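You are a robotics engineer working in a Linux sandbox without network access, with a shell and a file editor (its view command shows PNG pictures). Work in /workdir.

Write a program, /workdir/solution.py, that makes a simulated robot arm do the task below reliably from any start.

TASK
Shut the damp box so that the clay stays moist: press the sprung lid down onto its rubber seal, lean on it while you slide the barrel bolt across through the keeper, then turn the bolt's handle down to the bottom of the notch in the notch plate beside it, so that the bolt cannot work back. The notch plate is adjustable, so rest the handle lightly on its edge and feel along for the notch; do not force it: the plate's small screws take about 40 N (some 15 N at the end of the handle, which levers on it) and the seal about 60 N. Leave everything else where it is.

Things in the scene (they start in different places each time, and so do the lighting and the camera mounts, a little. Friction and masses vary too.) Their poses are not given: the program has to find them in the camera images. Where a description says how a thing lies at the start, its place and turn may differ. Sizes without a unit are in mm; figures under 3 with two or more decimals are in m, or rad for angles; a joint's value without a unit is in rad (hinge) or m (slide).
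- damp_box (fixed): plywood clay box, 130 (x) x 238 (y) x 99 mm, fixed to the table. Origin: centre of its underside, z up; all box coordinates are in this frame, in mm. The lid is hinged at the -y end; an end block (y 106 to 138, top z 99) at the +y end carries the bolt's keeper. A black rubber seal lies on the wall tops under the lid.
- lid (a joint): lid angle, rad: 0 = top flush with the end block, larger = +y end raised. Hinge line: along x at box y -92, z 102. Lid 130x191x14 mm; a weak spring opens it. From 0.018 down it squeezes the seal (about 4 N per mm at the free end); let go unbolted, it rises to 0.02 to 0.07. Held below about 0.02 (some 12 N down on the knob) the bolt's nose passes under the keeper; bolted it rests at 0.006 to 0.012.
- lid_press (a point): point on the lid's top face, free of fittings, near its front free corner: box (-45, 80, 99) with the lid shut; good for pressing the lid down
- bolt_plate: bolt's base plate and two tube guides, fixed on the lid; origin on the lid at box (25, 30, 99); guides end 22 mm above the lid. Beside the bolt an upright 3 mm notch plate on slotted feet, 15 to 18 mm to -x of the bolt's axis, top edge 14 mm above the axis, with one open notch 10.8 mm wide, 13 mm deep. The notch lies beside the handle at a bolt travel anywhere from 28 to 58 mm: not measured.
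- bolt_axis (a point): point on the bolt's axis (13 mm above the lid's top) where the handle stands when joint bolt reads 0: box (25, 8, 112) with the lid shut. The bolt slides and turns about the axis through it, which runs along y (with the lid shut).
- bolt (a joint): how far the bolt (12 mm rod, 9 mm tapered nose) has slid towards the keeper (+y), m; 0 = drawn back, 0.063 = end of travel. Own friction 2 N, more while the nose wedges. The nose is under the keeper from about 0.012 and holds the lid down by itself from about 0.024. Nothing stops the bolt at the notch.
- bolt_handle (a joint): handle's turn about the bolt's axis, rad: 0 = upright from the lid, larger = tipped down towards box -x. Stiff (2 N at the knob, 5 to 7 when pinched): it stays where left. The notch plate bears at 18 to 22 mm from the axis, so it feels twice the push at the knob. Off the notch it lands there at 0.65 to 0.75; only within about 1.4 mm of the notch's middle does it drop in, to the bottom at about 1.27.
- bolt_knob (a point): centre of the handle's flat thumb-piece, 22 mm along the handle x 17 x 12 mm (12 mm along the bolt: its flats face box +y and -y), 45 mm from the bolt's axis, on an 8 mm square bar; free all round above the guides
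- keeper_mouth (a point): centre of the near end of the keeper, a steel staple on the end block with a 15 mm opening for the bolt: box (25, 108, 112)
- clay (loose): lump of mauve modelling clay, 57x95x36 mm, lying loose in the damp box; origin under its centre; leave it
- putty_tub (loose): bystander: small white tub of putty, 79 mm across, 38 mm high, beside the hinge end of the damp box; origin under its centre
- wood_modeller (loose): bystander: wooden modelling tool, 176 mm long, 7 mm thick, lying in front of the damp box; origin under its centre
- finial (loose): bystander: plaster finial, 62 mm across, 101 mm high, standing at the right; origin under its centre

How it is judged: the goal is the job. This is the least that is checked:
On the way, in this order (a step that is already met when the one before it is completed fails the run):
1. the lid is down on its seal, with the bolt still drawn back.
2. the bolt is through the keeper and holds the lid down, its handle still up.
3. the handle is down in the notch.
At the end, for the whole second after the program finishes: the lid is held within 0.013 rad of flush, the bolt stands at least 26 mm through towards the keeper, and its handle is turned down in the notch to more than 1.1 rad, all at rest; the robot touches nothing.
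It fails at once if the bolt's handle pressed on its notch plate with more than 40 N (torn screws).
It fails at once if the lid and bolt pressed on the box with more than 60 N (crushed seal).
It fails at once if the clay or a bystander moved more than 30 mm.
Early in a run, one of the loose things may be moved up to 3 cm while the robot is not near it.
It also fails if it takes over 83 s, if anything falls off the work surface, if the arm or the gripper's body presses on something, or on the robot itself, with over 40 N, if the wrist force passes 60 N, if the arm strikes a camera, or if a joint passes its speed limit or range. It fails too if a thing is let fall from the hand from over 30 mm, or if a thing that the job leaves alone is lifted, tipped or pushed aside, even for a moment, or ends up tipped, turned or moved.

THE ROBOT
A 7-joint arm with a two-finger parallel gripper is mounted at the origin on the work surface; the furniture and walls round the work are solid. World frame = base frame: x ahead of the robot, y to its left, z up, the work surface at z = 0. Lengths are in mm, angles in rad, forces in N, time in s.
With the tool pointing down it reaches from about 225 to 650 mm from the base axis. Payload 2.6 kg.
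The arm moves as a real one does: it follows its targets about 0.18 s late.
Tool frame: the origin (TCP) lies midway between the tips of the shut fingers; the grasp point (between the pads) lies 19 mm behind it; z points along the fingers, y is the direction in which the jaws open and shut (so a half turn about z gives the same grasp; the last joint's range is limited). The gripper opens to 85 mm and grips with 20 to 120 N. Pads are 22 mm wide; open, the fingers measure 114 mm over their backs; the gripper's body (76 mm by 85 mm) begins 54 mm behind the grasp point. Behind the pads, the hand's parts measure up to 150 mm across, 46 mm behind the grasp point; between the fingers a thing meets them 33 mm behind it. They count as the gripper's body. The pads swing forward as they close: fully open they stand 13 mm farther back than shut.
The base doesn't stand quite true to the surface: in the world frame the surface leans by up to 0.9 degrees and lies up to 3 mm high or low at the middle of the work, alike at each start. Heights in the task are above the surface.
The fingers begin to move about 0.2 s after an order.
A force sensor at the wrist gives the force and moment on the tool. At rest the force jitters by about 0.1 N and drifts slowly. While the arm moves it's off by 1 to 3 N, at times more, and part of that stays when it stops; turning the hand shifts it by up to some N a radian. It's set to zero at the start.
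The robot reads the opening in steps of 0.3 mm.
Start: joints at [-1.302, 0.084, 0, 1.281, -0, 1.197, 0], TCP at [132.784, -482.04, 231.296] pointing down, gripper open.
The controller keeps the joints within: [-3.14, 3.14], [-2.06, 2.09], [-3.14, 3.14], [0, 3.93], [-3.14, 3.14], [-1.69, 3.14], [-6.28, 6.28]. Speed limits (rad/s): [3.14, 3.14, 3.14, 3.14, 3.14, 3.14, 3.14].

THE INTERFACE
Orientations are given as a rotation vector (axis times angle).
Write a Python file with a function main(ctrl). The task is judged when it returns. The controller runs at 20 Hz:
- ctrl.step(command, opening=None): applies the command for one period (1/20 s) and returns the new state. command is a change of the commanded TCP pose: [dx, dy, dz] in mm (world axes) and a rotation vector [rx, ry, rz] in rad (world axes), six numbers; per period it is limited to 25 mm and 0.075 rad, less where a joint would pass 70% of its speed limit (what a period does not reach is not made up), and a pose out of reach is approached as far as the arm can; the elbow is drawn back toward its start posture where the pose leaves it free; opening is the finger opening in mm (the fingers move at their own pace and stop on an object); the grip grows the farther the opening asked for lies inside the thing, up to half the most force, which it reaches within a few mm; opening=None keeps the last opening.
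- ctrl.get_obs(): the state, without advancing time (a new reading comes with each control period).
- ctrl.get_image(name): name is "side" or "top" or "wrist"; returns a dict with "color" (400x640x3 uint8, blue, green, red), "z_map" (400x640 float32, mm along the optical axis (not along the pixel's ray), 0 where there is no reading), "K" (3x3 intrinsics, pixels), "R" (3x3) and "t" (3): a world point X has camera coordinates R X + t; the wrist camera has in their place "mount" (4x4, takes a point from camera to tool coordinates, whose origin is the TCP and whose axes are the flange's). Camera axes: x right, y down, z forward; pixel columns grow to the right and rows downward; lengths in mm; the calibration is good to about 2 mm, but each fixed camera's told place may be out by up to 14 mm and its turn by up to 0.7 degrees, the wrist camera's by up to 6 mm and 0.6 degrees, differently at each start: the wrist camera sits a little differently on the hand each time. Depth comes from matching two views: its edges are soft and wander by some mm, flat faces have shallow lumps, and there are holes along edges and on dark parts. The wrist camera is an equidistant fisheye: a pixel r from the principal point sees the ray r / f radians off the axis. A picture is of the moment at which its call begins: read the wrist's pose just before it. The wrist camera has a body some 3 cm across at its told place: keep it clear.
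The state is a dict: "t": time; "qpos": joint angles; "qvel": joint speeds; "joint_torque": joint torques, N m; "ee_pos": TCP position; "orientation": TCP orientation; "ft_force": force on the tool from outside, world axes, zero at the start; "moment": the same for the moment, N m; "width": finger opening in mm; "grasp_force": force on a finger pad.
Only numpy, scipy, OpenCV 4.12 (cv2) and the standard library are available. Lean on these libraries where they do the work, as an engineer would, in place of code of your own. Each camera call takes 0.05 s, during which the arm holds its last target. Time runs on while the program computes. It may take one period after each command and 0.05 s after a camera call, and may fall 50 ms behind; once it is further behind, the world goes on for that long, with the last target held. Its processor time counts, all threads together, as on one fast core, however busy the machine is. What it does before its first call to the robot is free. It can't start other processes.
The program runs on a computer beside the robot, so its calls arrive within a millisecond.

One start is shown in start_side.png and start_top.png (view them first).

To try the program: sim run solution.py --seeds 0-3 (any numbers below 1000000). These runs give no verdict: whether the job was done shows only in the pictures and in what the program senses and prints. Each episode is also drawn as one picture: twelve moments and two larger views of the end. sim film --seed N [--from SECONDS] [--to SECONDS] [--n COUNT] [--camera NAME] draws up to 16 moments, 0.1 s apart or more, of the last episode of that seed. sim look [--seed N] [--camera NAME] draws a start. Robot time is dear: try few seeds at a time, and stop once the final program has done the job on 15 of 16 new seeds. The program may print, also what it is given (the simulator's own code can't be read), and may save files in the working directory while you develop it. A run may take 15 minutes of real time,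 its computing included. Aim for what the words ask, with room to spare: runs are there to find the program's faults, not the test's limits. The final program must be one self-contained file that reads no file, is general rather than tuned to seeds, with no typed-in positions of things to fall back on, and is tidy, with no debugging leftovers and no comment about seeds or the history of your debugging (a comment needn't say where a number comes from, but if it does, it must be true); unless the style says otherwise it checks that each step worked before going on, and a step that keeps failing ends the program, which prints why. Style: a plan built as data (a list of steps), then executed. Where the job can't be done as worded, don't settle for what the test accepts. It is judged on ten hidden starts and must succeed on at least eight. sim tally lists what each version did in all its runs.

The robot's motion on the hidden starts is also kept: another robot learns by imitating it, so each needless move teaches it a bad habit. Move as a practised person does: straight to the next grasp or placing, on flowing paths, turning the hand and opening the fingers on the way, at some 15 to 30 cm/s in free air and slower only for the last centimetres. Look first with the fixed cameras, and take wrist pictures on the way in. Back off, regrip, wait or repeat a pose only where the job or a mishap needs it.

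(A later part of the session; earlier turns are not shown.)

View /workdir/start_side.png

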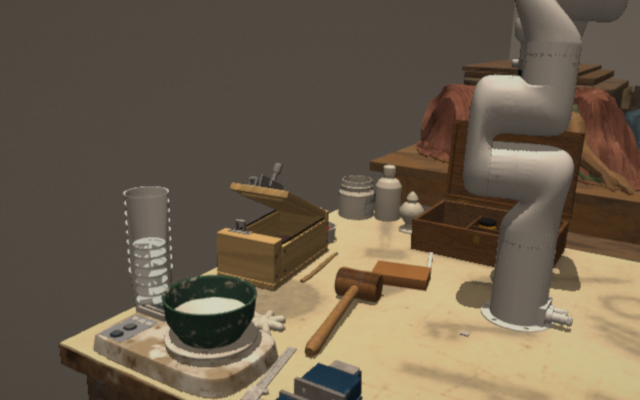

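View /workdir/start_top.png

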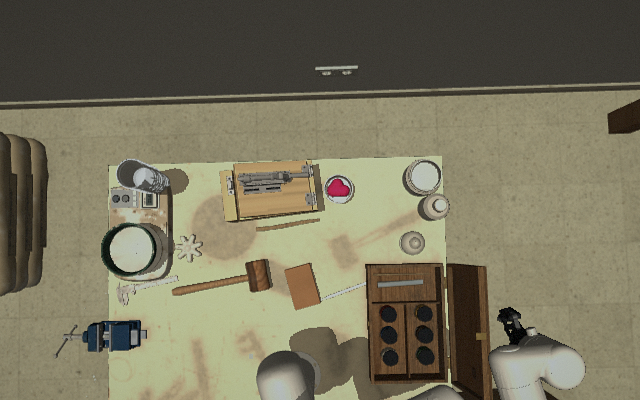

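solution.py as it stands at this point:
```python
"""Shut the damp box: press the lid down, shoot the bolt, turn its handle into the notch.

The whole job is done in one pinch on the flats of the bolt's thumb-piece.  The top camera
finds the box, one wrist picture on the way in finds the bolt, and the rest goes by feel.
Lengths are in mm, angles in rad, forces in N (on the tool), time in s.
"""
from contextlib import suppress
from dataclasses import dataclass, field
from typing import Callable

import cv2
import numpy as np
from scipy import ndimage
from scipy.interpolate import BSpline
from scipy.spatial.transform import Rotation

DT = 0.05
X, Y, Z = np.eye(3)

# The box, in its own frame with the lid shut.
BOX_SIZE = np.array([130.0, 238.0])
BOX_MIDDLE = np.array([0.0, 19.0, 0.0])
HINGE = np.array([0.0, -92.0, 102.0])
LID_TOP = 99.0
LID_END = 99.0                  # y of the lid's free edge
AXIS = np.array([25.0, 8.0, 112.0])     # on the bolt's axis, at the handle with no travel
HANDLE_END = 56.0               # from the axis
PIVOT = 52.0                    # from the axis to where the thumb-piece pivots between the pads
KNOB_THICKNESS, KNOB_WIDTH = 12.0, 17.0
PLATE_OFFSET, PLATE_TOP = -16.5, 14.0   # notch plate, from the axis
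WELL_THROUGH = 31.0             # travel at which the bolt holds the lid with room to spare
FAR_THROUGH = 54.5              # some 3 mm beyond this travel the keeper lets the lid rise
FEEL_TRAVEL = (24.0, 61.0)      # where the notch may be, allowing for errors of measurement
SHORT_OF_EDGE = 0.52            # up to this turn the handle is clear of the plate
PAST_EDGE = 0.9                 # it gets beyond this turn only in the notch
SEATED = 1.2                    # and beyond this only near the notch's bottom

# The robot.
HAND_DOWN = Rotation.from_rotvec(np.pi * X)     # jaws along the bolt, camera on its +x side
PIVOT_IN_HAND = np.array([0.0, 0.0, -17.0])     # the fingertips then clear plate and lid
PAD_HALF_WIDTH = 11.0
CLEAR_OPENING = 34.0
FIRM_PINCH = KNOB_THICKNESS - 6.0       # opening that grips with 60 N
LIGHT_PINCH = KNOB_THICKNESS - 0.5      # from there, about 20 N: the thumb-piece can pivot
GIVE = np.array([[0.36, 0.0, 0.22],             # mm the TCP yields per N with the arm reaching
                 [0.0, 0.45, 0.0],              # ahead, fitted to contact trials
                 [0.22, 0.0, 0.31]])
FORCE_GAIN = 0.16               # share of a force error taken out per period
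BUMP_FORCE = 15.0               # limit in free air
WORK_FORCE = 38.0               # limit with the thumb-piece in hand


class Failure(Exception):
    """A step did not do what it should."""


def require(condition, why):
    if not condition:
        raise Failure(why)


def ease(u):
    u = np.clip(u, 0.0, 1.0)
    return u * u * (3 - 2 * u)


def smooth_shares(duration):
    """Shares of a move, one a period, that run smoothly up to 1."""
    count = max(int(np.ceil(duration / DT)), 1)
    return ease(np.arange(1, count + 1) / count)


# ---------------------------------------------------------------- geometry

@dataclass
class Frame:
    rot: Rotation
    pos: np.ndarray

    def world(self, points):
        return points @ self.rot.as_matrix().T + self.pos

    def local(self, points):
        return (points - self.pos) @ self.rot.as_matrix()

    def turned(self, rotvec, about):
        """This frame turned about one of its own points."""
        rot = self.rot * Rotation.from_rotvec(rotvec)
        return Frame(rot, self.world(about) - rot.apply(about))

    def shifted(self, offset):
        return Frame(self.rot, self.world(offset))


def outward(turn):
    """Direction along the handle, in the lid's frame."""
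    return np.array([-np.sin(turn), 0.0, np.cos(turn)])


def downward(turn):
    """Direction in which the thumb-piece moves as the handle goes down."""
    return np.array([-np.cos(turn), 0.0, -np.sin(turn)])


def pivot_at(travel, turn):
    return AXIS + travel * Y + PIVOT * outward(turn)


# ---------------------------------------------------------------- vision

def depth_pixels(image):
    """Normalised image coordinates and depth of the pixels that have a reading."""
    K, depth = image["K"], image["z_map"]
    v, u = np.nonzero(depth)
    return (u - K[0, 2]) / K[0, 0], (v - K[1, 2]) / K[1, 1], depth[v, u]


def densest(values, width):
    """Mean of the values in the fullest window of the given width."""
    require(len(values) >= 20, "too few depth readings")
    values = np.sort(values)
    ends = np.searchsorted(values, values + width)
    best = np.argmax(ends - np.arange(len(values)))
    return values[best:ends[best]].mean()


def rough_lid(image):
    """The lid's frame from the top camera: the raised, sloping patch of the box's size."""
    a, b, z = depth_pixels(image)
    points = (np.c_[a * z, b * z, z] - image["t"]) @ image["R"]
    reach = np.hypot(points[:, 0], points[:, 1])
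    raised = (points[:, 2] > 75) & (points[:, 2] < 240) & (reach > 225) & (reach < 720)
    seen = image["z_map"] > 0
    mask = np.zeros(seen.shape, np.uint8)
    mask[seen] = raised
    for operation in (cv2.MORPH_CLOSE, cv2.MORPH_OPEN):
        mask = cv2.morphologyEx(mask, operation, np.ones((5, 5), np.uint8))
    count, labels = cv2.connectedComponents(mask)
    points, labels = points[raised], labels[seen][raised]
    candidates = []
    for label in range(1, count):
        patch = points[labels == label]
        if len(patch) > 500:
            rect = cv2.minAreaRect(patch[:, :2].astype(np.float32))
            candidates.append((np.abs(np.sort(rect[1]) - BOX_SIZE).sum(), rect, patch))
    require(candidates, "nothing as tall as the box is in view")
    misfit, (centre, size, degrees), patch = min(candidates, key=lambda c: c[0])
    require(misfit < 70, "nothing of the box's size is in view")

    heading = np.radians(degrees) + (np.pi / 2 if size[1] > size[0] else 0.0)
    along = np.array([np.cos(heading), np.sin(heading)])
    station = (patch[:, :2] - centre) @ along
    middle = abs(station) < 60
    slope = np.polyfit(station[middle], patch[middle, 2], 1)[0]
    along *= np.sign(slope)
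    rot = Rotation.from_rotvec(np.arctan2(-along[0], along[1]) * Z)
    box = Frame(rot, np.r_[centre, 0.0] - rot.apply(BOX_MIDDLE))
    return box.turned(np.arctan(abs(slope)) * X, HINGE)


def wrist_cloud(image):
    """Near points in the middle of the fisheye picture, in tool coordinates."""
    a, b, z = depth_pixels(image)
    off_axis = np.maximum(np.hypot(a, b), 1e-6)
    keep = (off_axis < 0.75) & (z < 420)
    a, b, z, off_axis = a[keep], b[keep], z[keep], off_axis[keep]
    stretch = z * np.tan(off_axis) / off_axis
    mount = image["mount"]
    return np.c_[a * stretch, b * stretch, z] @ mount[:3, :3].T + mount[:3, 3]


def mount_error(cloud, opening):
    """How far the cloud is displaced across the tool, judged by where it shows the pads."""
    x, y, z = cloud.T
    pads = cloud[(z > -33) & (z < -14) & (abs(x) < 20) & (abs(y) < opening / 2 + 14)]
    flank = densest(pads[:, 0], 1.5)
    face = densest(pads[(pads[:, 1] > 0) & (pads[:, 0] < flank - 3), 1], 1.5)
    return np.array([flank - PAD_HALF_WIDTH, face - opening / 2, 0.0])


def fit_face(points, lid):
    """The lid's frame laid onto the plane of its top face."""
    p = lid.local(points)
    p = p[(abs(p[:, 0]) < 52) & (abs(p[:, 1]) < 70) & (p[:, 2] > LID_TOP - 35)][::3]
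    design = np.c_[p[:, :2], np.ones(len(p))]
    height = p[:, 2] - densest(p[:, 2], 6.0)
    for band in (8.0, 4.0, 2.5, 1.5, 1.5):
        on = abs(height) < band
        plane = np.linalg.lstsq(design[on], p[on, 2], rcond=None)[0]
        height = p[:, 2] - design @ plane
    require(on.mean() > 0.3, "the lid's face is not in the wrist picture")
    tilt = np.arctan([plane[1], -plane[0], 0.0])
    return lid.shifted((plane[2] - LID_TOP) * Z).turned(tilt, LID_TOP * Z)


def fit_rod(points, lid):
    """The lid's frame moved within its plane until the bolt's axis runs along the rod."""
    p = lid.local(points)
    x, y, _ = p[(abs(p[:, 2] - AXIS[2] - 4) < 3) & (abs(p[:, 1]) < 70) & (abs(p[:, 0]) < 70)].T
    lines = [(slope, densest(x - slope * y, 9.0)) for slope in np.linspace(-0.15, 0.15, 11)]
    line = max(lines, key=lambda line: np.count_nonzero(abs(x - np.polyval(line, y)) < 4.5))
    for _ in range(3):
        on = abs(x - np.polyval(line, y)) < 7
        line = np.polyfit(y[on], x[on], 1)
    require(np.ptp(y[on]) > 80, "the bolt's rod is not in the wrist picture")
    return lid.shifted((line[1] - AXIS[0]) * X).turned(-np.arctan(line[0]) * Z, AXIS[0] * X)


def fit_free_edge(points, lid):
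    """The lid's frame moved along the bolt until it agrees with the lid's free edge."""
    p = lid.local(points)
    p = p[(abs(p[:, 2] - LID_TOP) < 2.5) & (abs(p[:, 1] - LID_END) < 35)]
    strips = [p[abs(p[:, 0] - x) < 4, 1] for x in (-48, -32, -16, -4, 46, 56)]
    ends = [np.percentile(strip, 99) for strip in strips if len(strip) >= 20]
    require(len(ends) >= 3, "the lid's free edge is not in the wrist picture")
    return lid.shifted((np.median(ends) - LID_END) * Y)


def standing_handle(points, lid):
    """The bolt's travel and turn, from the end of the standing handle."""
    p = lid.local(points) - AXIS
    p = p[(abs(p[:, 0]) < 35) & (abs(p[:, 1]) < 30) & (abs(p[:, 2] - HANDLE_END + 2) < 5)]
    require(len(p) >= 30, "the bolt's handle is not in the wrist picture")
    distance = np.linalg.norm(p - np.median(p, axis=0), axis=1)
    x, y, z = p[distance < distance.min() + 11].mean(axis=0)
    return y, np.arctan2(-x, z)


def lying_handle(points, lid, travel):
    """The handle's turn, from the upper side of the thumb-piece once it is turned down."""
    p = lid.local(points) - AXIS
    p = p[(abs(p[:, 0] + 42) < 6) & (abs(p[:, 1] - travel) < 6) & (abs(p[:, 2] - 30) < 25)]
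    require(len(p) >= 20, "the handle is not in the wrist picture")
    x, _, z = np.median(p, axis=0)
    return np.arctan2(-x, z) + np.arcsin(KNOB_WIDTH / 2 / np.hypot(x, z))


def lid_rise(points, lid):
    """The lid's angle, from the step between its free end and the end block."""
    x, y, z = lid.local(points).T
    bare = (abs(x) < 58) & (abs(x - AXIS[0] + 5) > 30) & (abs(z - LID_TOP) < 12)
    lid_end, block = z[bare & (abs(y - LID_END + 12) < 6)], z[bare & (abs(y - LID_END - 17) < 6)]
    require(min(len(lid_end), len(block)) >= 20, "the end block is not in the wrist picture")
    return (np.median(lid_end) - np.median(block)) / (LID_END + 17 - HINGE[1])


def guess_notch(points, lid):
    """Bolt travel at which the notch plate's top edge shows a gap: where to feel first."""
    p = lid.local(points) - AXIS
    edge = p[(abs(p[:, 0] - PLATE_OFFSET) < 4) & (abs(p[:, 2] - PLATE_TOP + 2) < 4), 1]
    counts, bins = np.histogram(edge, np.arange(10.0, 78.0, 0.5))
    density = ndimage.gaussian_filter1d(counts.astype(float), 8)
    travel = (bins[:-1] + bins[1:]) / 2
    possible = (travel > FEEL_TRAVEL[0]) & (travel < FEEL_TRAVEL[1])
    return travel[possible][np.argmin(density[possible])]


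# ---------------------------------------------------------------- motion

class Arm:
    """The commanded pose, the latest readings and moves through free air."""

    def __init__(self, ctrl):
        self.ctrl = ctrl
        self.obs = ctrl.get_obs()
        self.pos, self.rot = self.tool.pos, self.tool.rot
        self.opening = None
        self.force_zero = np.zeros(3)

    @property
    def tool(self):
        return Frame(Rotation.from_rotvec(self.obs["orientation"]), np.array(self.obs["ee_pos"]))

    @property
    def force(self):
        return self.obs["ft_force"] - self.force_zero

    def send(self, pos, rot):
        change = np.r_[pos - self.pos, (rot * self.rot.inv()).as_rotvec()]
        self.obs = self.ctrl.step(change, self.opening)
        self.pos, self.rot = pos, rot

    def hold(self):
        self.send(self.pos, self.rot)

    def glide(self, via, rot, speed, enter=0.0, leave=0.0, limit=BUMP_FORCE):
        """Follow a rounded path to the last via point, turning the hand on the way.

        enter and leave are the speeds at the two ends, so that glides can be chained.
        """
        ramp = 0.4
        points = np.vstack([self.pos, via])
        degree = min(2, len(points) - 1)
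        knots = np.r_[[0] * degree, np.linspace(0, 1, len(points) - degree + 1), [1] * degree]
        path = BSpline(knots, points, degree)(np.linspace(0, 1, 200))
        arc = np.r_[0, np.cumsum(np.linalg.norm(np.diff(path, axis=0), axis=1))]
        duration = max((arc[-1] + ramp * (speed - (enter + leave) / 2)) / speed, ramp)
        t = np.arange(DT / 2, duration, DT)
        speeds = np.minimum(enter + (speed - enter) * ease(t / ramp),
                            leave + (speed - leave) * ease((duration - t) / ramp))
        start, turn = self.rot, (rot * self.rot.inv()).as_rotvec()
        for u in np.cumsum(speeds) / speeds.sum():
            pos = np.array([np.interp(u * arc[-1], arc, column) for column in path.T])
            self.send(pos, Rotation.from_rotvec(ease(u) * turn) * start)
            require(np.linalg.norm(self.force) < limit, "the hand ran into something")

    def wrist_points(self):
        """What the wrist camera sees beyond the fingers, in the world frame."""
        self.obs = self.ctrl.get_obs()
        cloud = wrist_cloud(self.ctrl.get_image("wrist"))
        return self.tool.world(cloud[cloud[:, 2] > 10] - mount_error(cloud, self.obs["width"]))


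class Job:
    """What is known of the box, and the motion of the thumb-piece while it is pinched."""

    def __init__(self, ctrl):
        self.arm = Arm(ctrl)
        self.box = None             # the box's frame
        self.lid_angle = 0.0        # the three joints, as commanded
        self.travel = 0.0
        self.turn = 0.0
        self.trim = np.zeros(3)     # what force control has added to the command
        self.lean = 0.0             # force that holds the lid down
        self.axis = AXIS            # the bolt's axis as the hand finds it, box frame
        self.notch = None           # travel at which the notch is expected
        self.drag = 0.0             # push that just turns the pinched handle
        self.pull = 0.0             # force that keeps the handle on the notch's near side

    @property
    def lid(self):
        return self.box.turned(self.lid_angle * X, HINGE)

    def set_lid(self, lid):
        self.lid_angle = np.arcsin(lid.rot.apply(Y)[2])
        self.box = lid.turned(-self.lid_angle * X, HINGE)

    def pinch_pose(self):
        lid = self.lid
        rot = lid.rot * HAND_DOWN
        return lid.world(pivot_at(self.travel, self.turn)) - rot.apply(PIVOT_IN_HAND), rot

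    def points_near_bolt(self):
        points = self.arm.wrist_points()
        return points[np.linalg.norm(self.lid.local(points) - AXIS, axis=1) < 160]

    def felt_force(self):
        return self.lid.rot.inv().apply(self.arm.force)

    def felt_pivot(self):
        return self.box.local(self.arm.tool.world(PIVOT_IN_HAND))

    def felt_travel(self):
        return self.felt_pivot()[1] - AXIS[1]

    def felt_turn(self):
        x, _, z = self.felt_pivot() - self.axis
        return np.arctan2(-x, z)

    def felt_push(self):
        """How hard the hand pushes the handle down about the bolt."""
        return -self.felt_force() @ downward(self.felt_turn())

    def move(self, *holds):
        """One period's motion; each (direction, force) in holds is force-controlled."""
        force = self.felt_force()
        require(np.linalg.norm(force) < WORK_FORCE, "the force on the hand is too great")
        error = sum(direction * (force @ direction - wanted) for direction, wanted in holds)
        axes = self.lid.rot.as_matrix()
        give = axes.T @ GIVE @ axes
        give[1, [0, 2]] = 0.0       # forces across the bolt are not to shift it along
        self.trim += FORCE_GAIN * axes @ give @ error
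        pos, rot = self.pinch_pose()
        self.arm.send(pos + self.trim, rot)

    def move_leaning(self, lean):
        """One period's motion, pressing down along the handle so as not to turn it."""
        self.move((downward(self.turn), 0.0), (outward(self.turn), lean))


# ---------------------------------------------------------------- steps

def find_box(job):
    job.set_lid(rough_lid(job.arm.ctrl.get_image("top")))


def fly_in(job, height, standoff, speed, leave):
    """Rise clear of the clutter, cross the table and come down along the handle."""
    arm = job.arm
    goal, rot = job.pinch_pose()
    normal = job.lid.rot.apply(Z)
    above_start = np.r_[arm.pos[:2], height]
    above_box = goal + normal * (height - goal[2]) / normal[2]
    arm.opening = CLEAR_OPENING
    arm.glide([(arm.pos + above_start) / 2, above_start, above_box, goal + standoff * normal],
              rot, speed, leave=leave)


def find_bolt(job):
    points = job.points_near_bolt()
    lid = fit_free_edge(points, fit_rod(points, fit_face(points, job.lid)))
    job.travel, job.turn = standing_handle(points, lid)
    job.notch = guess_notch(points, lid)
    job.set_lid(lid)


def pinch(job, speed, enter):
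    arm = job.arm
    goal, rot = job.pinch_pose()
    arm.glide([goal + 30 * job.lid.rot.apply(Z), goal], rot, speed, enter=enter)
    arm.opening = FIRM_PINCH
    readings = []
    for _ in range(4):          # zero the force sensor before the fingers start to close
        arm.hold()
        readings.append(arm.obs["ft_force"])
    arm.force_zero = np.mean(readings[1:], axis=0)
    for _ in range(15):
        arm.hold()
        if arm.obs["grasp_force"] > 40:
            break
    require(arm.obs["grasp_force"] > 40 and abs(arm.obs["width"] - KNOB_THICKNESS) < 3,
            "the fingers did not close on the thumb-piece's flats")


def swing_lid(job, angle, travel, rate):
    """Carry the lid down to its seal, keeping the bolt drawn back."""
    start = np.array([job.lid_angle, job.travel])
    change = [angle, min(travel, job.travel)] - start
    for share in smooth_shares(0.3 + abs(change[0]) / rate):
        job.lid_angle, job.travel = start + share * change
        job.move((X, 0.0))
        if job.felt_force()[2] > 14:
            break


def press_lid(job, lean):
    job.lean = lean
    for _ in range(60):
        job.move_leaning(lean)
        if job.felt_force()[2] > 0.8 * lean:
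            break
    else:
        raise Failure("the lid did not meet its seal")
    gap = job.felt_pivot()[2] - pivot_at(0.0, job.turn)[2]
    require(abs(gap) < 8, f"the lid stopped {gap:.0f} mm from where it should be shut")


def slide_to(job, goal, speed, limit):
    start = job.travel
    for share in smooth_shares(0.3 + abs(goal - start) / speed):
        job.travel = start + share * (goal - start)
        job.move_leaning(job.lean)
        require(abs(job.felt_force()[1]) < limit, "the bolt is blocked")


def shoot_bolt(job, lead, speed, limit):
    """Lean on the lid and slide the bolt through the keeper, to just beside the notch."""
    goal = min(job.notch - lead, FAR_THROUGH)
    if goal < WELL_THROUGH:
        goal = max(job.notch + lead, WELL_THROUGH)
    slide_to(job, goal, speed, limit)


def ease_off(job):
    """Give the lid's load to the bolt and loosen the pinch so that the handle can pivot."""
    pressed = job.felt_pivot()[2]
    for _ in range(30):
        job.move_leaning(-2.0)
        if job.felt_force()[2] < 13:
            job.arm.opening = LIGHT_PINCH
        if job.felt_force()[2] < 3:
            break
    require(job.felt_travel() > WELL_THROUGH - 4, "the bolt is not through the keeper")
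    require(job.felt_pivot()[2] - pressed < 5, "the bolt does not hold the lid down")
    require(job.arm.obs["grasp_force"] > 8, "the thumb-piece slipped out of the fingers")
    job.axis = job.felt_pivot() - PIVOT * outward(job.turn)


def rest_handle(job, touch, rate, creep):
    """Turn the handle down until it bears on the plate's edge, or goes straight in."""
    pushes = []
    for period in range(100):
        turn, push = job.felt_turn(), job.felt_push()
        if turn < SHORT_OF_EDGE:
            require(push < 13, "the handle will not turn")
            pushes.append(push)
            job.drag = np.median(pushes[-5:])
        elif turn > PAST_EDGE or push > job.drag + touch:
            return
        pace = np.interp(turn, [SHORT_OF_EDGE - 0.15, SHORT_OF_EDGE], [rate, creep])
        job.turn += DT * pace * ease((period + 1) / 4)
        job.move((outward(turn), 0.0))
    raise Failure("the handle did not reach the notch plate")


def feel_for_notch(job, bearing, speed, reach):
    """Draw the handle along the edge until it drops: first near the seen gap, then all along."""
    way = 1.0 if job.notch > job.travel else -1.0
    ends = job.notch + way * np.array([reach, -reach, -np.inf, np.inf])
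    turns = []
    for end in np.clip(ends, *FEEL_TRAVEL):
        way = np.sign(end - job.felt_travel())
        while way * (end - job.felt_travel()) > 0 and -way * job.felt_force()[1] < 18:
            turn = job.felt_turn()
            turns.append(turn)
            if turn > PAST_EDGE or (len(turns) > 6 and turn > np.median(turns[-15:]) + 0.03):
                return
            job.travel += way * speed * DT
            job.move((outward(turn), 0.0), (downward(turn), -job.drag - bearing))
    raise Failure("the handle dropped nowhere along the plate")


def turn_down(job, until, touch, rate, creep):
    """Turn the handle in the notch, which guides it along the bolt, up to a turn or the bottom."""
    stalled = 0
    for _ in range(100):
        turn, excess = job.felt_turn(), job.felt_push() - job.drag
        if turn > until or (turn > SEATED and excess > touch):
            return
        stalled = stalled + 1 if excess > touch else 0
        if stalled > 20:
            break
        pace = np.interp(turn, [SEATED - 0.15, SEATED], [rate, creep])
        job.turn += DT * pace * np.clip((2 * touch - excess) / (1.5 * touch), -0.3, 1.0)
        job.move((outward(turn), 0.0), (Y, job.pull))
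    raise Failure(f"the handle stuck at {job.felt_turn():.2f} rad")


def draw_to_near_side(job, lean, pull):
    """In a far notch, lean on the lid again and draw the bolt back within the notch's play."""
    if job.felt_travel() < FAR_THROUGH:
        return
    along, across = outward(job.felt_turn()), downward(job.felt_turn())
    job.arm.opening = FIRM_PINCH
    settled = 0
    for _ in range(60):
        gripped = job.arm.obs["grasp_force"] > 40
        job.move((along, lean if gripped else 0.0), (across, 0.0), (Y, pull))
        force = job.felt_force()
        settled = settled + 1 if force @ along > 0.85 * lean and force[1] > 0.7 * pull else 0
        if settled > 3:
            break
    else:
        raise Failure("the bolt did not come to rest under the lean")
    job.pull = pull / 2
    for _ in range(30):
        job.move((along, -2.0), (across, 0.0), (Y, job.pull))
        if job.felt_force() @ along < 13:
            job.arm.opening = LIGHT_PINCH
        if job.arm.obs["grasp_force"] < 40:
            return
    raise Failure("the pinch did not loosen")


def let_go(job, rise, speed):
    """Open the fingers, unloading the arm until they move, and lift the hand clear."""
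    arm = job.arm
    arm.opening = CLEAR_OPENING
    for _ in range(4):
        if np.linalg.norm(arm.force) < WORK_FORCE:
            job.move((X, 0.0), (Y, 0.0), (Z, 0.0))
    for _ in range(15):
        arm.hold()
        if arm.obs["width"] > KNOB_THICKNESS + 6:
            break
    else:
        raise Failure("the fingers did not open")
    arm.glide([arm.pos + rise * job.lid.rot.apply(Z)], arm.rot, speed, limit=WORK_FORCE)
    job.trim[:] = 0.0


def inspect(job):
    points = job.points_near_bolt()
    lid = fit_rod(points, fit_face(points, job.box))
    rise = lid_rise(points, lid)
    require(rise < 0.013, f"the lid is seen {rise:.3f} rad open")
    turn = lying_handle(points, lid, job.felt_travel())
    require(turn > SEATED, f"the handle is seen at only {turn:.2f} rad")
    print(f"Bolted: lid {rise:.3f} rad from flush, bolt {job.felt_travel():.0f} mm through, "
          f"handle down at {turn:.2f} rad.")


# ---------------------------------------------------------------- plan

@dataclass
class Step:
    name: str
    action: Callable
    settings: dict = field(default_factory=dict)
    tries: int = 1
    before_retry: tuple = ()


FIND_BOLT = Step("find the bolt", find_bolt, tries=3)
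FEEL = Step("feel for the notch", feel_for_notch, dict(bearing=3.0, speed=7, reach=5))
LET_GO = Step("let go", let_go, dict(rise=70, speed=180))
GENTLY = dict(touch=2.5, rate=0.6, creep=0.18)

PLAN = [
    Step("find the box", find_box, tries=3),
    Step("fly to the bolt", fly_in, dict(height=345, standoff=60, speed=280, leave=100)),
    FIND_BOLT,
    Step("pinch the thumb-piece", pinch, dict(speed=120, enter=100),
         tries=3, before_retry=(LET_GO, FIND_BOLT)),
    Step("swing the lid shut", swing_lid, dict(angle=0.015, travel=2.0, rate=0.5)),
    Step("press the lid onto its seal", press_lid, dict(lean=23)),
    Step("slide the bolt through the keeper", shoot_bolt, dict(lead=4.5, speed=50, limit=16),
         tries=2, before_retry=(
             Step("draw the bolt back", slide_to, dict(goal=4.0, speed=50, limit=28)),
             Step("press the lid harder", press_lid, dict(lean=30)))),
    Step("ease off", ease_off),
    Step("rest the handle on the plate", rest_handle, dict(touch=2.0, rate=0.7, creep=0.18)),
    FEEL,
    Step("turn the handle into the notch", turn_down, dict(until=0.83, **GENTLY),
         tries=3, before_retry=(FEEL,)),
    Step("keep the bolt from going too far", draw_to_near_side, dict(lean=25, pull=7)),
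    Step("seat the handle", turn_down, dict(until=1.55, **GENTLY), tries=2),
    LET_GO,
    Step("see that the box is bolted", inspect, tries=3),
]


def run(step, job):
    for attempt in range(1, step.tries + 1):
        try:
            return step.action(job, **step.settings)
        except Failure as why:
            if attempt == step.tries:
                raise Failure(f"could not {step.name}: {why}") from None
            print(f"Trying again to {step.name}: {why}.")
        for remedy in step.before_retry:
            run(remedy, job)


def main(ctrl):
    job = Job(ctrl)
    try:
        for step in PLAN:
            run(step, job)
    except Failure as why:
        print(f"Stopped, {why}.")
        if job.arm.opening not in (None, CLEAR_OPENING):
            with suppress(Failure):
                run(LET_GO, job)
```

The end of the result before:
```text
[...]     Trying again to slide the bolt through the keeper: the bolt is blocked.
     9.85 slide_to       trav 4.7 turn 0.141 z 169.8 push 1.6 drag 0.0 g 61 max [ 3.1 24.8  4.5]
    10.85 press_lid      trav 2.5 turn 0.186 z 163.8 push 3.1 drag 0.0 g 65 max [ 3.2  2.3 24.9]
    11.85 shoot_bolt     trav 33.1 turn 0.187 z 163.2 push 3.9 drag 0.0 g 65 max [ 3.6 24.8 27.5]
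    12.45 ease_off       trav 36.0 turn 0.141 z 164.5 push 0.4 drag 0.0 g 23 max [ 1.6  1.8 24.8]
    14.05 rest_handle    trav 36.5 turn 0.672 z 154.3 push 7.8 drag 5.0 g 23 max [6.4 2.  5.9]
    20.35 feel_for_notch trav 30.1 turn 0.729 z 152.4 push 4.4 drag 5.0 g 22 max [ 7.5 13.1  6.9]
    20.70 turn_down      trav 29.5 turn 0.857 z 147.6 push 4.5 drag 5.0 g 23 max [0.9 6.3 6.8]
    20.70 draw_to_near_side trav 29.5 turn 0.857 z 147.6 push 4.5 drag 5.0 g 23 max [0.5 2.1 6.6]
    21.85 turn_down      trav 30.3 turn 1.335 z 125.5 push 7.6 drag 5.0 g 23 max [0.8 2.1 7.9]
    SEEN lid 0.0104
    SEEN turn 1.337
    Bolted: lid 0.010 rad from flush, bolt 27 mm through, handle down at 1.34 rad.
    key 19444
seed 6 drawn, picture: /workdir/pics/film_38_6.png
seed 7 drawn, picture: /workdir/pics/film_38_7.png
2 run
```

```bash
cd /workdir; python3 - <<'E'
s=open('solution.py').read()
def rep(a,b):
    global s
    assert s.count(a)==1,a
    s=s.replace(a,b)
rep("""excess > touch):
            return
""","""excess > touch):
            job.notch = job.felt_travel()
            return
""")
rep("lying_handle(points, lid, job.felt_travel())","lying_handle(points, lid, job.notch)")
rep("bolt {job.felt_travel():.0f} mm through","bolt {job.notch:.0f} mm through")
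rep("# travel at which the notch is expected","# travel at which the notch was seen, later felt")
open('solution.py','w').write(s)
E
sed -n 1,60p solution.py; sed -n '/^class Arm/,$p' solution.py; sim run solution.py --seeds 100-107 | grep -v -e printed
```

```text
"""Shut the damp box: press the lid down, shoot the bolt, turn its handle into the notch.

The whole job is done in one pinch on the flats of the bolt's thumb-piece.  The top camera
finds the box, one wrist picture on the way in finds the bolt, and the rest goes by feel.
Lengths are in mm, angles in rad, forces in N (on the tool), time in s.
"""
from contextlib import suppress
from dataclasses import dataclass, field
from typing import Callable

import cv2
import numpy as np
from scipy import ndimage
from scipy.interpolate import BSpline
from scipy.spatial.transform import Rotation

DT = 0.05
X, Y, Z = np.eye(3)

# The box, in its own frame with the lid shut.
BOX_SIZE = np.array([130.0, 238.0])
BOX_MIDDLE = np.array([0.0, 19.0, 0.0])
HINGE = np.array([0.0, -92.0, 102.0])
LID_TOP = 99.0
LID_END = 99.0                  # y of the lid's free edge
AXIS = np.array([25.0, 8.0, 112.0])     # on the bolt's axis, at the handle with no travel
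HANDLE_END = 56.0               # from the axis
PIVOT = 52.0                    # from the axis to where the thumb-piece pivots between the pads
KNOB_THICKNESS, KNOB_WIDTH = 12.0, 17.0
PLATE_OFFSET, PLATE_TOP = -16.5, 14.0   # notch plate, from the axis
WELL_THROUGH = 31.0             # travel at which the bolt holds the lid with room to spare
FAR_THROUGH = 54.5              # some 3 mm beyond this travel the keeper lets the lid rise
FEEL_TRAVEL = (24.0, 61.0)      # where the notch may be, allowing for errors of measurement
SHORT_OF_EDGE = 0.52            # up to this turn the handle is clear of the plate
PAST_EDGE = 0.9                 # it gets beyond this turn only in the notch
SEATED = 1.2                    # and beyond this only near the notch's bottom

# The robot.
HAND_DOWN = Rotation.from_rotvec(np.pi * X)     # jaws along the bolt, camera on its +x side
PIVOT_IN_HAND = np.array([0.0, 0.0, -17.0])     # the fingertips then clear plate and lid
PAD_HALF_WIDTH = 11.0
CLEAR_OPENING = 34.0
FIRM_PINCH = KNOB_THICKNESS - 6.0       # opening that grips with 60 N
LIGHT_PINCH = KNOB_THICKNESS - 0.5      # from there, about 20 N: the thumb-piece can pivot
GIVE = np.array([[0.36, 0.0, 0.22],             # mm the TCP yields per N with the arm reaching
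                 [0.0, 0.45, 0.0],              # ahead, fitted to contact trials
                 [0.22, 0.0, 0.31]])
FORCE_GAIN = 0.16               # share of a force error taken out per period
BUMP_FORCE = 15.0               # limit in free air
WORK_FORCE = 38.0               # limit with the thumb-piece in hand


class Failure(Exception):
    """A step did not do what it should."""


def require(condition, why):
    if not condition:
        raise Failure(why)

class Arm:
    """The commanded pose, the latest readings and moves through free air."""

    def __init__(self, ctrl):
        self.ctrl = ctrl
        self.obs = ctrl.get_obs()
        self.pos, self.rot = self.tool.pos, self.tool.rot
        self.opening = None
        self.force_zero = np.zeros(3)

    @property
    def tool(self):
        return Frame(Rotation.from_rotvec(self.obs["orientation"]), np.array(self.obs["ee_pos"]))

    @property
    def force(self):
        return self.obs["ft_force"] - self.force_zero

    def send(self, pos, rot):
        change = np.r_[pos - self.pos, (rot * self.rot.inv()).as_rotvec()]
        self.obs = self.ctrl.step(change, self.opening)
        self.pos, self.rot = pos, rot

    def hold(self):
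        self.send(self.pos, self.rot)

    def glide(self, via, rot, speed, enter=0.0, leave=0.0, limit=BUMP_FORCE):
        """Follow a rounded path to the last via point, turning the hand on the way.

        enter and leave are the speeds at the two ends, so that glides can be chained.
        """
        ramp = 0.4
        points = np.vstack([self.pos, via])
        degree = min(2, len(points) - 1)
        knots = np.r_[[0] * degree, np.linspace(0, 1, len(points) - degree + 1), [1] * degree]
        path = BSpline(knots, points, degree)(np.linspace(0, 1, 200))
        arc = np.r_[0, np.cumsum(np.linalg.norm(np.diff(path, axis=0), axis=1))]
        duration = max((arc[-1] + ramp * (speed - (enter + leave) / 2)) / speed, ramp)
        t = np.arange(DT / 2, duration, DT)
        speeds = np.minimum(enter + (speed - enter) * ease(t / ramp),
                            leave + (speed - leave) * ease((duration - t) / ramp))
        start, turn = self.rot, (rot * self.rot.inv()).as_rotvec()
        for u in np.cumsum(speeds) / speeds.sum():
            pos = np.array([np.interp(u * arc[-1], arc, column) for column in path.T])
            self.send(pos, Rotation.from_rotvec(ease(u) * turn) * start)
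            require(np.linalg.norm(self.force) < limit, "the hand ran into something")

    def wrist_points(self):
        """What the wrist camera sees beyond the fingers, in the world frame."""
        self.obs = self.ctrl.get_obs()
        cloud = wrist_cloud(self.ctrl.get_image("wrist"))
        return self.tool.world(cloud[cloud[:, 2] > 10] - mount_error(cloud, self.obs["width"]))


class Job:
    """What is known of the box, and the motion of the thumb-piece while it is pinched."""

    def __init__(self, ctrl):
        self.arm = Arm(ctrl)
        self.box = None             # the box's frame
        self.lid_angle = 0.0        # the three joints, as commanded
        self.travel = 0.0
        self.turn = 0.0
        self.trim = np.zeros(3)     # what force control has added to the command
        self.lean = 0.0             # force that holds the lid down
        self.axis = AXIS            # the bolt's axis as the hand finds it, box frame
        self.notch = None           # travel at which the notch was seen, later felt
        self.drag = 0.0             # push that just turns the pinched handle
        self.pull = 0.0             # force that keeps the handle on the notch's near side

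    @property
    def lid(self):
        return self.box.turned(self.lid_angle * X, HINGE)

    def set_lid(self, lid):
        self.lid_angle = np.arcsin(lid.rot.apply(Y)[2])
        self.box = lid.turned(-self.lid_angle * X, HINGE)

    def pinch_pose(self):
        lid = self.lid
        rot = lid.rot * HAND_DOWN
        return lid.world(pivot_at(self.travel, self.turn)) - rot.apply(PIVOT_IN_HAND), rot

    def points_near_bolt(self):
        points = self.arm.wrist_points()
        return points[np.linalg.norm(self.lid.local(points) - AXIS, axis=1) < 160]

    def felt_force(self):
        return self.lid.rot.inv().apply(self.arm.force)

    def felt_pivot(self):
        return self.box.local(self.arm.tool.world(PIVOT_IN_HAND))

    def felt_travel(self):
        return self.felt_pivot()[1] - AXIS[1]

    def felt_turn(self):
        x, _, z = self.felt_pivot() - self.axis
        return np.arctan2(-x, z)

    def felt_push(self):
        """How hard the hand pushes the handle down about the bolt."""
        return -self.felt_force() @ downward(self.felt_turn())

    def move(self, *holds):
        """One period's motion; each (direction, force) in holds is force-controlled."""
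        force = self.felt_force()
        require(np.linalg.norm(force) < WORK_FORCE, "the force on the hand is too great")
        error = sum(direction * (force @ direction - wanted) for direction, wanted in holds)
        axes = self.lid.rot.as_matrix()
        give = axes.T @ GIVE @ axes
        give[1, [0, 2]] = 0.0       # forces across the bolt are not to shift it along
        self.trim += FORCE_GAIN * axes @ give @ error
        pos, rot = self.pinch_pose()
        self.arm.send(pos + self.trim, rot)

    def move_leaning(self, lean):
        """One period's motion, pressing down along the handle so as not to turn it."""
        self.move((downward(self.turn), 0.0), (outward(self.turn), lean))


# ---------------------------------------------------------------- steps

def find_box(job):
    job.set_lid(rough_lid(job.arm.ctrl.get_image("top")))


def fly_in(job, height, standoff, speed, leave):
    """Rise clear of the clutter, cross the table and come down along the handle."""
    arm = job.arm
    goal, rot = job.pinch_pose()
    normal = job.lid.rot.apply(Z)
    above_start = np.r_[arm.pos[:2], height]
    above_box = goal + normal * (height - goal[2]) / normal[2]
    arm.opening = CLEAR_OPENING
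    arm.glide([(arm.pos + above_start) / 2, above_start, above_box, goal + standoff * normal],
              rot, speed, leave=leave)


def find_bolt(job):
    points = job.points_near_bolt()
    lid = fit_free_edge(points, fit_rod(points, fit_face(points, job.lid)))
    job.travel, job.turn = standing_handle(points, lid)
    job.notch = guess_notch(points, lid)
    job.set_lid(lid)


def pinch(job, speed, enter):
    arm = job.arm
    goal, rot = job.pinch_pose()
    arm.glide([goal + 30 * job.lid.rot.apply(Z), goal], rot, speed, enter=enter)
    arm.opening = FIRM_PINCH
    readings = []
    for _ in range(4):          # zero the force sensor before the fingers start to close
        arm.hold()
        readings.append(arm.obs["ft_force"])
    arm.force_zero = np.mean(readings[1:], axis=0)
    for _ in range(15):
        arm.hold()
        if arm.obs["grasp_force"] > 40:
            break
    require(arm.obs["grasp_force"] > 40 and abs(arm.obs["width"] - KNOB_THICKNESS) < 3,
            "the fingers did not close on the thumb-piece's flats")


def swing_lid(job, angle, travel, rate):
    """Carry the lid down to its seal, keeping the bolt drawn back."""
    start = np.array([job.lid_angle, job.travel])
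    change = [angle, min(travel, job.travel)] - start
    for share in smooth_shares(0.3 + abs(change[0]) / rate):
        job.lid_angle, job.travel = start + share * change
        job.move((X, 0.0))
        if job.felt_force()[2] > 14:
            break


def press_lid(job, lean):
    job.lean = lean
    for _ in range(60):
        job.move_leaning(lean)
        if job.felt_force()[2] > 0.8 * lean:
            break
    else:
        raise Failure("the lid did not meet its seal")
    gap = job.felt_pivot()[2] - pivot_at(0.0, job.turn)[2]
    require(abs(gap) < 8, f"the lid stopped {gap:.0f} mm from where it should be shut")


def slide_to(job, goal, speed, limit):
    start = job.travel
    for share in smooth_shares(0.3 + abs(goal - start) / speed):
        job.travel = start + share * (goal - start)
        job.move_leaning(job.lean)
        require(abs(job.felt_force()[1]) < limit, "the bolt is blocked")


def shoot_bolt(job, lead, speed, limit):
    """Lean on the lid and slide the bolt through the keeper, to just beside the notch."""
    goal = min(job.notch - lead, FAR_THROUGH)
    if goal < WELL_THROUGH:
        goal = max(job.notch + lead, WELL_THROUGH)
    slide_to(job, goal, speed, limit)


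def ease_off(job):
    """Give the lid's load to the bolt and loosen the pinch so that the handle can pivot."""
    pressed = job.felt_pivot()[2]
    for _ in range(30):
        job.move_leaning(-2.0)
        if job.felt_force()[2] < 13:
            job.arm.opening = LIGHT_PINCH
        if job.felt_force()[2] < 3:
            break
    require(job.felt_travel() > WELL_THROUGH - 4, "the bolt is not through the keeper")
    require(job.felt_pivot()[2] - pressed < 5, "the bolt does not hold the lid down")
    require(job.arm.obs["grasp_force"] > 8, "the thumb-piece slipped out of the fingers")
    job.axis = job.felt_pivot() - PIVOT * outward(job.turn)


def rest_handle(job, touch, rate, creep):
    """Turn the handle down until it bears on the plate's edge, or goes straight in."""
    pushes = []
    for period in range(100):
        turn, push = job.felt_turn(), job.felt_push()
        if turn < SHORT_OF_EDGE:
            require(push < 13, "the handle will not turn")
            pushes.append(push)
            job.drag = np.median(pushes[-5:])
        elif turn > PAST_EDGE or push > job.drag + touch:
            return
        pace = np.interp(turn, [SHORT_OF_EDGE - 0.15, SHORT_OF_EDGE], [rate, creep])
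        job.turn += DT * pace * ease((period + 1) / 4)
        job.move((outward(turn), 0.0))
    raise Failure("the handle did not reach the notch plate")


def feel_for_notch(job, bearing, speed, reach):
    """Draw the handle along the edge until it drops: first near the seen gap, then all along."""
    way = 1.0 if job.notch > job.travel else -1.0
    ends = job.notch + way * np.array([reach, -reach, -np.inf, np.inf])
    turns = []
    for end in np.clip(ends, *FEEL_TRAVEL):
        way = np.sign(end - job.felt_travel())
        while way * (end - job.felt_travel()) > 0 and -way * job.felt_force()[1] < 18:
            turn = job.felt_turn()
            turns.append(turn)
            if turn > PAST_EDGE or (len(turns) > 6 and turn > np.median(turns[-15:]) + 0.03):
                return
            job.travel += way * speed * DT
            job.move((outward(turn), 0.0), (downward(turn), -job.drag - bearing))
    raise Failure("the handle dropped nowhere along the plate")


def turn_down(job, until, touch, rate, creep):
    """Turn the handle in the notch, which guides it along the bolt, up to a turn or the bottom."""
    stalled = 0
    for _ in range(100):
        turn, excess = job.felt_turn(), job.felt_push() - job.drag
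        if turn > until or (turn > SEATED and excess > touch):
            job.notch = job.felt_travel()
            return
        stalled = stalled + 1 if excess > touch else 0
        if stalled > 20:
            break
        pace = np.interp(turn, [SEATED - 0.15, SEATED], [rate, creep])
        job.turn += DT * pace * np.clip((2 * touch - excess) / (1.5 * touch), -0.3, 1.0)
        job.move((outward(turn), 0.0), (Y, job.pull))
    raise Failure(f"the handle stuck at {job.felt_turn():.2f} rad")


def draw_to_near_side(job, lean, pull):
    """In a far notch, lean on the lid again and draw the bolt back within the notch's play."""
    if job.felt_travel() < FAR_THROUGH:
        return
    along, across = outward(job.felt_turn()), downward(job.felt_turn())
    job.arm.opening = FIRM_PINCH
    settled = 0
    for _ in range(60):
        gripped = job.arm.obs["grasp_force"] > 40
        job.move((along, lean if gripped else 0.0), (across, 0.0), (Y, pull))
        force = job.felt_force()
        settled = settled + 1 if force @ along > 0.85 * lean and force[1] > 0.7 * pull else 0
        if settled > 3:
            break
    else:
        raise Failure("the bolt did not come to rest under the lean")
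    job.pull = pull / 2
    for _ in range(30):
        job.move((along, -2.0), (across, 0.0), (Y, job.pull))
        if job.felt_force() @ along < 13:
            job.arm.opening = LIGHT_PINCH
        if job.arm.obs["grasp_force"] < 40:
            return
    raise Failure("the pinch did not loosen")


def let_go(job, rise, speed):
    """Open the fingers, unloading the arm until they move, and lift the hand clear."""
    arm = job.arm
    arm.opening = CLEAR_OPENING
    for _ in range(4):
        if np.linalg.norm(arm.force) < WORK_FORCE:
            job.move((X, 0.0), (Y, 0.0), (Z, 0.0))
    for _ in range(15):
        arm.hold()
        if arm.obs["width"] > KNOB_THICKNESS + 6:
            break
    else:
        raise Failure("the fingers did not open")
    arm.glide([arm.pos + rise * job.lid.rot.apply(Z)], arm.rot, speed, limit=WORK_FORCE)
    job.trim[:] = 0.0


def inspect(job):
    points = job.points_near_bolt()
    lid = fit_rod(points, fit_face(points, job.box))
    rise = lid_rise(points, lid)
    require(rise < 0.013, f"the lid is seen {rise:.3f} rad open")
    turn = lying_handle(points, lid, job.notch)
    require(turn > SEATED, f"the handle is seen at only {turn:.2f} rad")
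    print(f"Bolted: lid {rise:.3f} rad from flush, bolt {job.notch:.0f} mm through, "
          f"handle down at {turn:.2f} rad.")


# ---------------------------------------------------------------- plan

@dataclass
class Step:
    name: str
    action: Callable
    settings: dict = field(default_factory=dict)
    tries: int = 1
    before_retry: tuple = ()


FIND_BOLT = Step("find the bolt", find_bolt, tries=3)
FEEL = Step("feel for the notch", feel_for_notch, dict(bearing=3.0, speed=7, reach=5))
LET_GO = Step("let go", let_go, dict(rise=70, speed=180))
GENTLY = dict(touch=2.5, rate=0.6, creep=0.18)

PLAN = [
    Step("find the box", find_box, tries=3),
    Step("fly to the bolt", fly_in, dict(height=345, standoff=60, speed=280, leave=100)),
    FIND_BOLT,
    Step("pinch the thumb-piece", pinch, dict(speed=120, enter=100),
         tries=3, before_retry=(LET_GO, FIND_BOLT)),
    Step("swing the lid shut", swing_lid, dict(angle=0.015, travel=2.0, rate=0.5)),
    Step("press the lid onto its seal", press_lid, dict(lean=23)),
    Step("slide the bolt through the keeper", shoot_bolt, dict(lead=4.5, speed=50, limit=16),
         tries=2, before_retry=(
             Step("draw the bolt back", slide_to, dict(goal=4.0, speed=50, limit=28)),
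             Step("press the lid harder", press_lid, dict(lean=30)))),
    Step("ease off", ease_off),
    Step("rest the handle on the plate", rest_handle, dict(touch=2.0, rate=0.7, creep=0.18)),
    FEEL,
    Step("turn the handle into the notch", turn_down, dict(until=0.83, **GENTLY),
         tries=3, before_retry=(FEEL,)),
    Step("keep the bolt from going too far", draw_to_near_side, dict(lean=25, pull=7)),
    Step("seat the handle", turn_down, dict(until=1.55, **GENTLY), tries=2),
    LET_GO,
    Step("see that the box is bolted", inspect, tries=3),
]


def run(step, job):
    for attempt in range(1, step.tries + 1):
        try:
            return step.action(job, **step.settings)
        except Failure as why:
            if attempt == step.tries:
                raise Failure(f"could not {step.name}: {why}") from None
            print(f"Trying again to {step.name}: {why}.")
        for remedy in step.before_retry:
            run(remedy, job)


def main(ctrl):
    job = Job(ctrl)
    try:
        for step in PLAN:
            run(step, job)
    except Failure as why:
        print(f"Stopped, {why}.")
        if job.arm.opening not in (None, CLEAR_OPENING):
            with suppress(Failure):
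                run(LET_GO, job)
seed 100: ran (14.8 s)
  peaks (forces smoothed over 0.04 s; joint_speed as a share of its limit): {'wrist_N': 21.46, 'joint_speed': 0.25}
    Bolted: lid 0.010 rad from flush, bolt 38 mm through, handle down at 1.34 rad.
seed 101: ran (14.35 s)
  peaks (forces smoothed over 0.04 s; joint_speed as a share of its limit): {'wrist_N': 21.61, 'joint_speed': 0.25}
    Bolted: lid 0.010 rad from flush, bolt 37 mm through, handle down at 1.33 rad.
seed 102: ran (14.95 s)
  peaks (forces smoothed over 0.04 s; joint_speed as a share of its limit): {'wrist_N': 21.27, 'joint_speed': 0.25}
    Bolted: lid 0.010 rad from flush, bolt 27 mm through, handle down at 1.34 rad.
seed 103: ran (13.85 s)
  peaks (forces smoothed over 0.04 s; joint_speed as a share of its limit): {'wrist_N': 21.1, 'joint_speed': 0.25}
    Bolted: lid 0.010 rad from flush, bolt 37 mm through, handle down at 1.34 rad.
seed 104: ran (13.75 s)
  peaks (forces smoothed over 0.04 s; joint_speed as a share of its limit): {'wrist_N': 21.52, 'joint_speed': 0.25}
    Bolted: lid 0.010 rad from flush, bolt 33 mm through, handle down at 1.34 rad.
seed 105: ran (14.25 s)
  peaks (forces smoothed over 0.04 s; joint_speed as a share of its limit): {'wrist_N': 21.23, 'joint_speed': 0.25}
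    Bolted: lid 0.010 rad from flush, bolt 39 mm through, handle down at 1.34 rad.
seed 106: ran (13.8 s)
  peaks (forces smoothed over 0.04 s; joint_speed as a share of its limit): {'wrist_N': 21.34, 'joint_speed': 0.25}
    Bolted: lid 0.010 rad from flush, bolt 31 mm through, handle down at 1.35 rad.
seed 107: ran (14.05 s)
  peaks (forces smoothed over 0.04 s; joint_speed as a share of its limit): {'wrist_N': 20.85, 'joint_speed': 0.25}
    Bolted: lid 0.010 rad from flush, bolt 33 mm through, handle down at 1.33 rad.
seed 100 drawn, picture: /workdir/pics/film_46_100.png
seed 101 drawn, picture: /workdir/pics/film_46_101.png
seed 102 drawn, picture: /workdir/pics/film_46_102.png
seed 103 drawn, picture: /workdir/pics/film_46_103.png
seed 104 drawn, picture: /workdir/pics/film_46_104.png
seed 105 drawn, picture: /workdir/pics/film_46_105.png
seed 106 drawn, picture: /workdir/pics/film_46_106.png
seed 107 drawn, picture: /workdir/pics/film_46_107.png
8 run
```

```bash
cd /workdir; sim run solution.py --seeds 108-115 | grep -v -e printed -e drawn; sim tally solution.py
```

View /workdir/pics/film_46_102.png

```text
seed 108: ran (16.15 s)
  peaks (forces smoothed over 0.04 s; joint_speed as a share of its limit): {'wrist_N': 25.27, 'joint_speed': 0.25}
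    Bolted: lid 0.010 rad from flush, bolt 53 mm through, handle down at 1.35 rad.
seed 109: ran (14.5 s)
  peaks (forces smoothed over 0.04 s; joint_speed as a share of its limit): {'wrist_N': 21.19, 'joint_speed': 0.26}
    Bolted: lid 0.010 rad from flush, bolt 53 mm through, handle down at 1.33 rad.
seed 110: ran (14.6 s)
  peaks (forces smoothed over 0.04 s; joint_speed as a share of its limit): {'wrist_N': 21.74, 'joint_speed': 0.26}
    Bolted: lid 0.010 rad from flush, bolt 52 mm through, handle down at 1.34 rad.
seed 111: ran (14.15 s)
  peaks (forces smoothed over 0.04 s; joint_speed as a share of its limit): {'wrist_N': 21.4, 'joint_speed': 0.26}
    Bolted: lid 0.010 rad from flush, bolt 43 mm through, handle down at 1.34 rad.
seed 112: ran (14.65 s)
  peaks (forces smoothed over 0.04 s; joint_speed as a share of its limit): {'wrist_N': 21.45, 'joint_speed': 0.24}
    Bolted: lid 0.010 rad from flush, bolt 50 mm through, handle down at 1.35 rad.
seed 113: ran (14.5 s)
  peaks (forces smoothed over 0.04 s; joint_speed as a share of its limit): {'wrist_N': 21.3, 'joint_speed': 0.26}
    Bolted: lid 0.010 rad from flush, bolt 52 mm through, handle down at 1.34 rad.
seed 114: ran (14.55 s)
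  peaks (forces smoothed over 0.04 s; joint_speed as a share of its limit): {'wrist_N': 21.5, 'joint_speed': 0.25}
    Bolted: lid 0.010 rad from flush, bolt 30 mm through, handle down at 1.33 rad.
seed 115: ran (12.8 s)
  peaks (forces smoothed over 0.04 s; joint_speed as a share of its limit): {'wrist_N': 21.0, 'joint_speed': 0.25}
    Bolted: lid 0.010 rad from flush, bolt 33 mm through, handle down at 1.34 rad.
8 run
versions 1-2: 9 runs
version 3, dev/t.py: 2 runs, on seeds 0-1; peak wrist force 24 N, highest fall 0 mm, largest shift of a thing to be left alone 0 mm
version 4, dev/t.py: 2 runs, on seeds 0-1; peak wrist force 20 N, highest fall 0 mm, largest shift of a thing to be left alone 0 mm
version 5, dev/t2.py: 1 runs, on seeds 2; peak wrist force 2 N, highest fall 0 mm, largest shift of a thing to be left alone 0 mm
version 6, dev/t.py: 2 runs, on seeds 0-1; peak wrist force 19 N, highest fall 0 mm, largest shift of a thing to be left alone 0 mm
version 7, dev/t.py: 6 runs, on seeds 0-5; peak wrist force 19 N, highest fall 0 mm, largest shift of a thing to be left alone 0 mm
version 8, dev/t.py: 6 runs, on seeds 4-9; peak wrist force 22 N, highest fall 0 mm, largest shift of a thing to be left alone 0 mm
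version 9, dev/t.py: 2 runs, on seeds 5,9; peak wrist force 22 N, highest fall 0 mm, largest shift of a thing to be left alone 0 mm
version 10, dev/t.py: 2 runs, on seeds 5,9; peak wrist force 22 N, highest fall 0 mm, largest shift of a thing to be left alone 0 mm
version 11, dev/t2.py: 2 runs, on seeds 5,9; peak wrist force 28 N, highest fall 0 mm, largest shift of a thing to be left alone 0 mm
version 12, dev/t.py: 2 runs, on seeds 1,9; peak wrist force 25 N, highest fall 0 mm, largest shift of a thing to be left alone 0 mm
version 13, dev/t.py: 2 runs, on seeds 6-7; peak wrist force 28 N, highest fall 0 mm, largest shift of a thing to be left alone 0 mm
version 14, solution.py as it stands: 16 runs, on seeds 100-115; peak wrist force 25 N, highest fall 0 mm, largest shift of a thing to be left alone 0 mm
```

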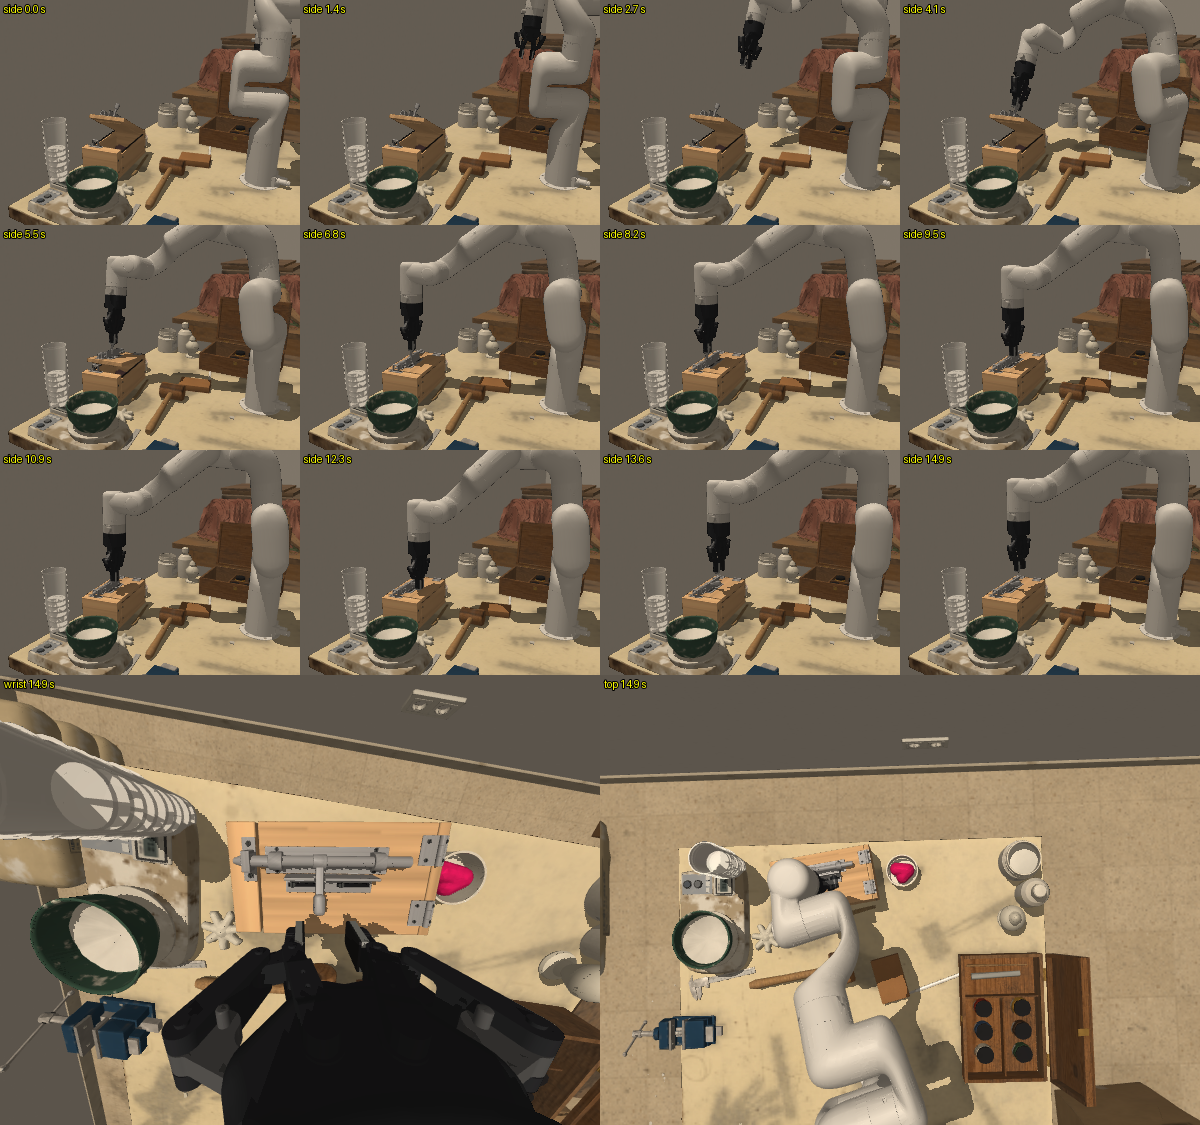

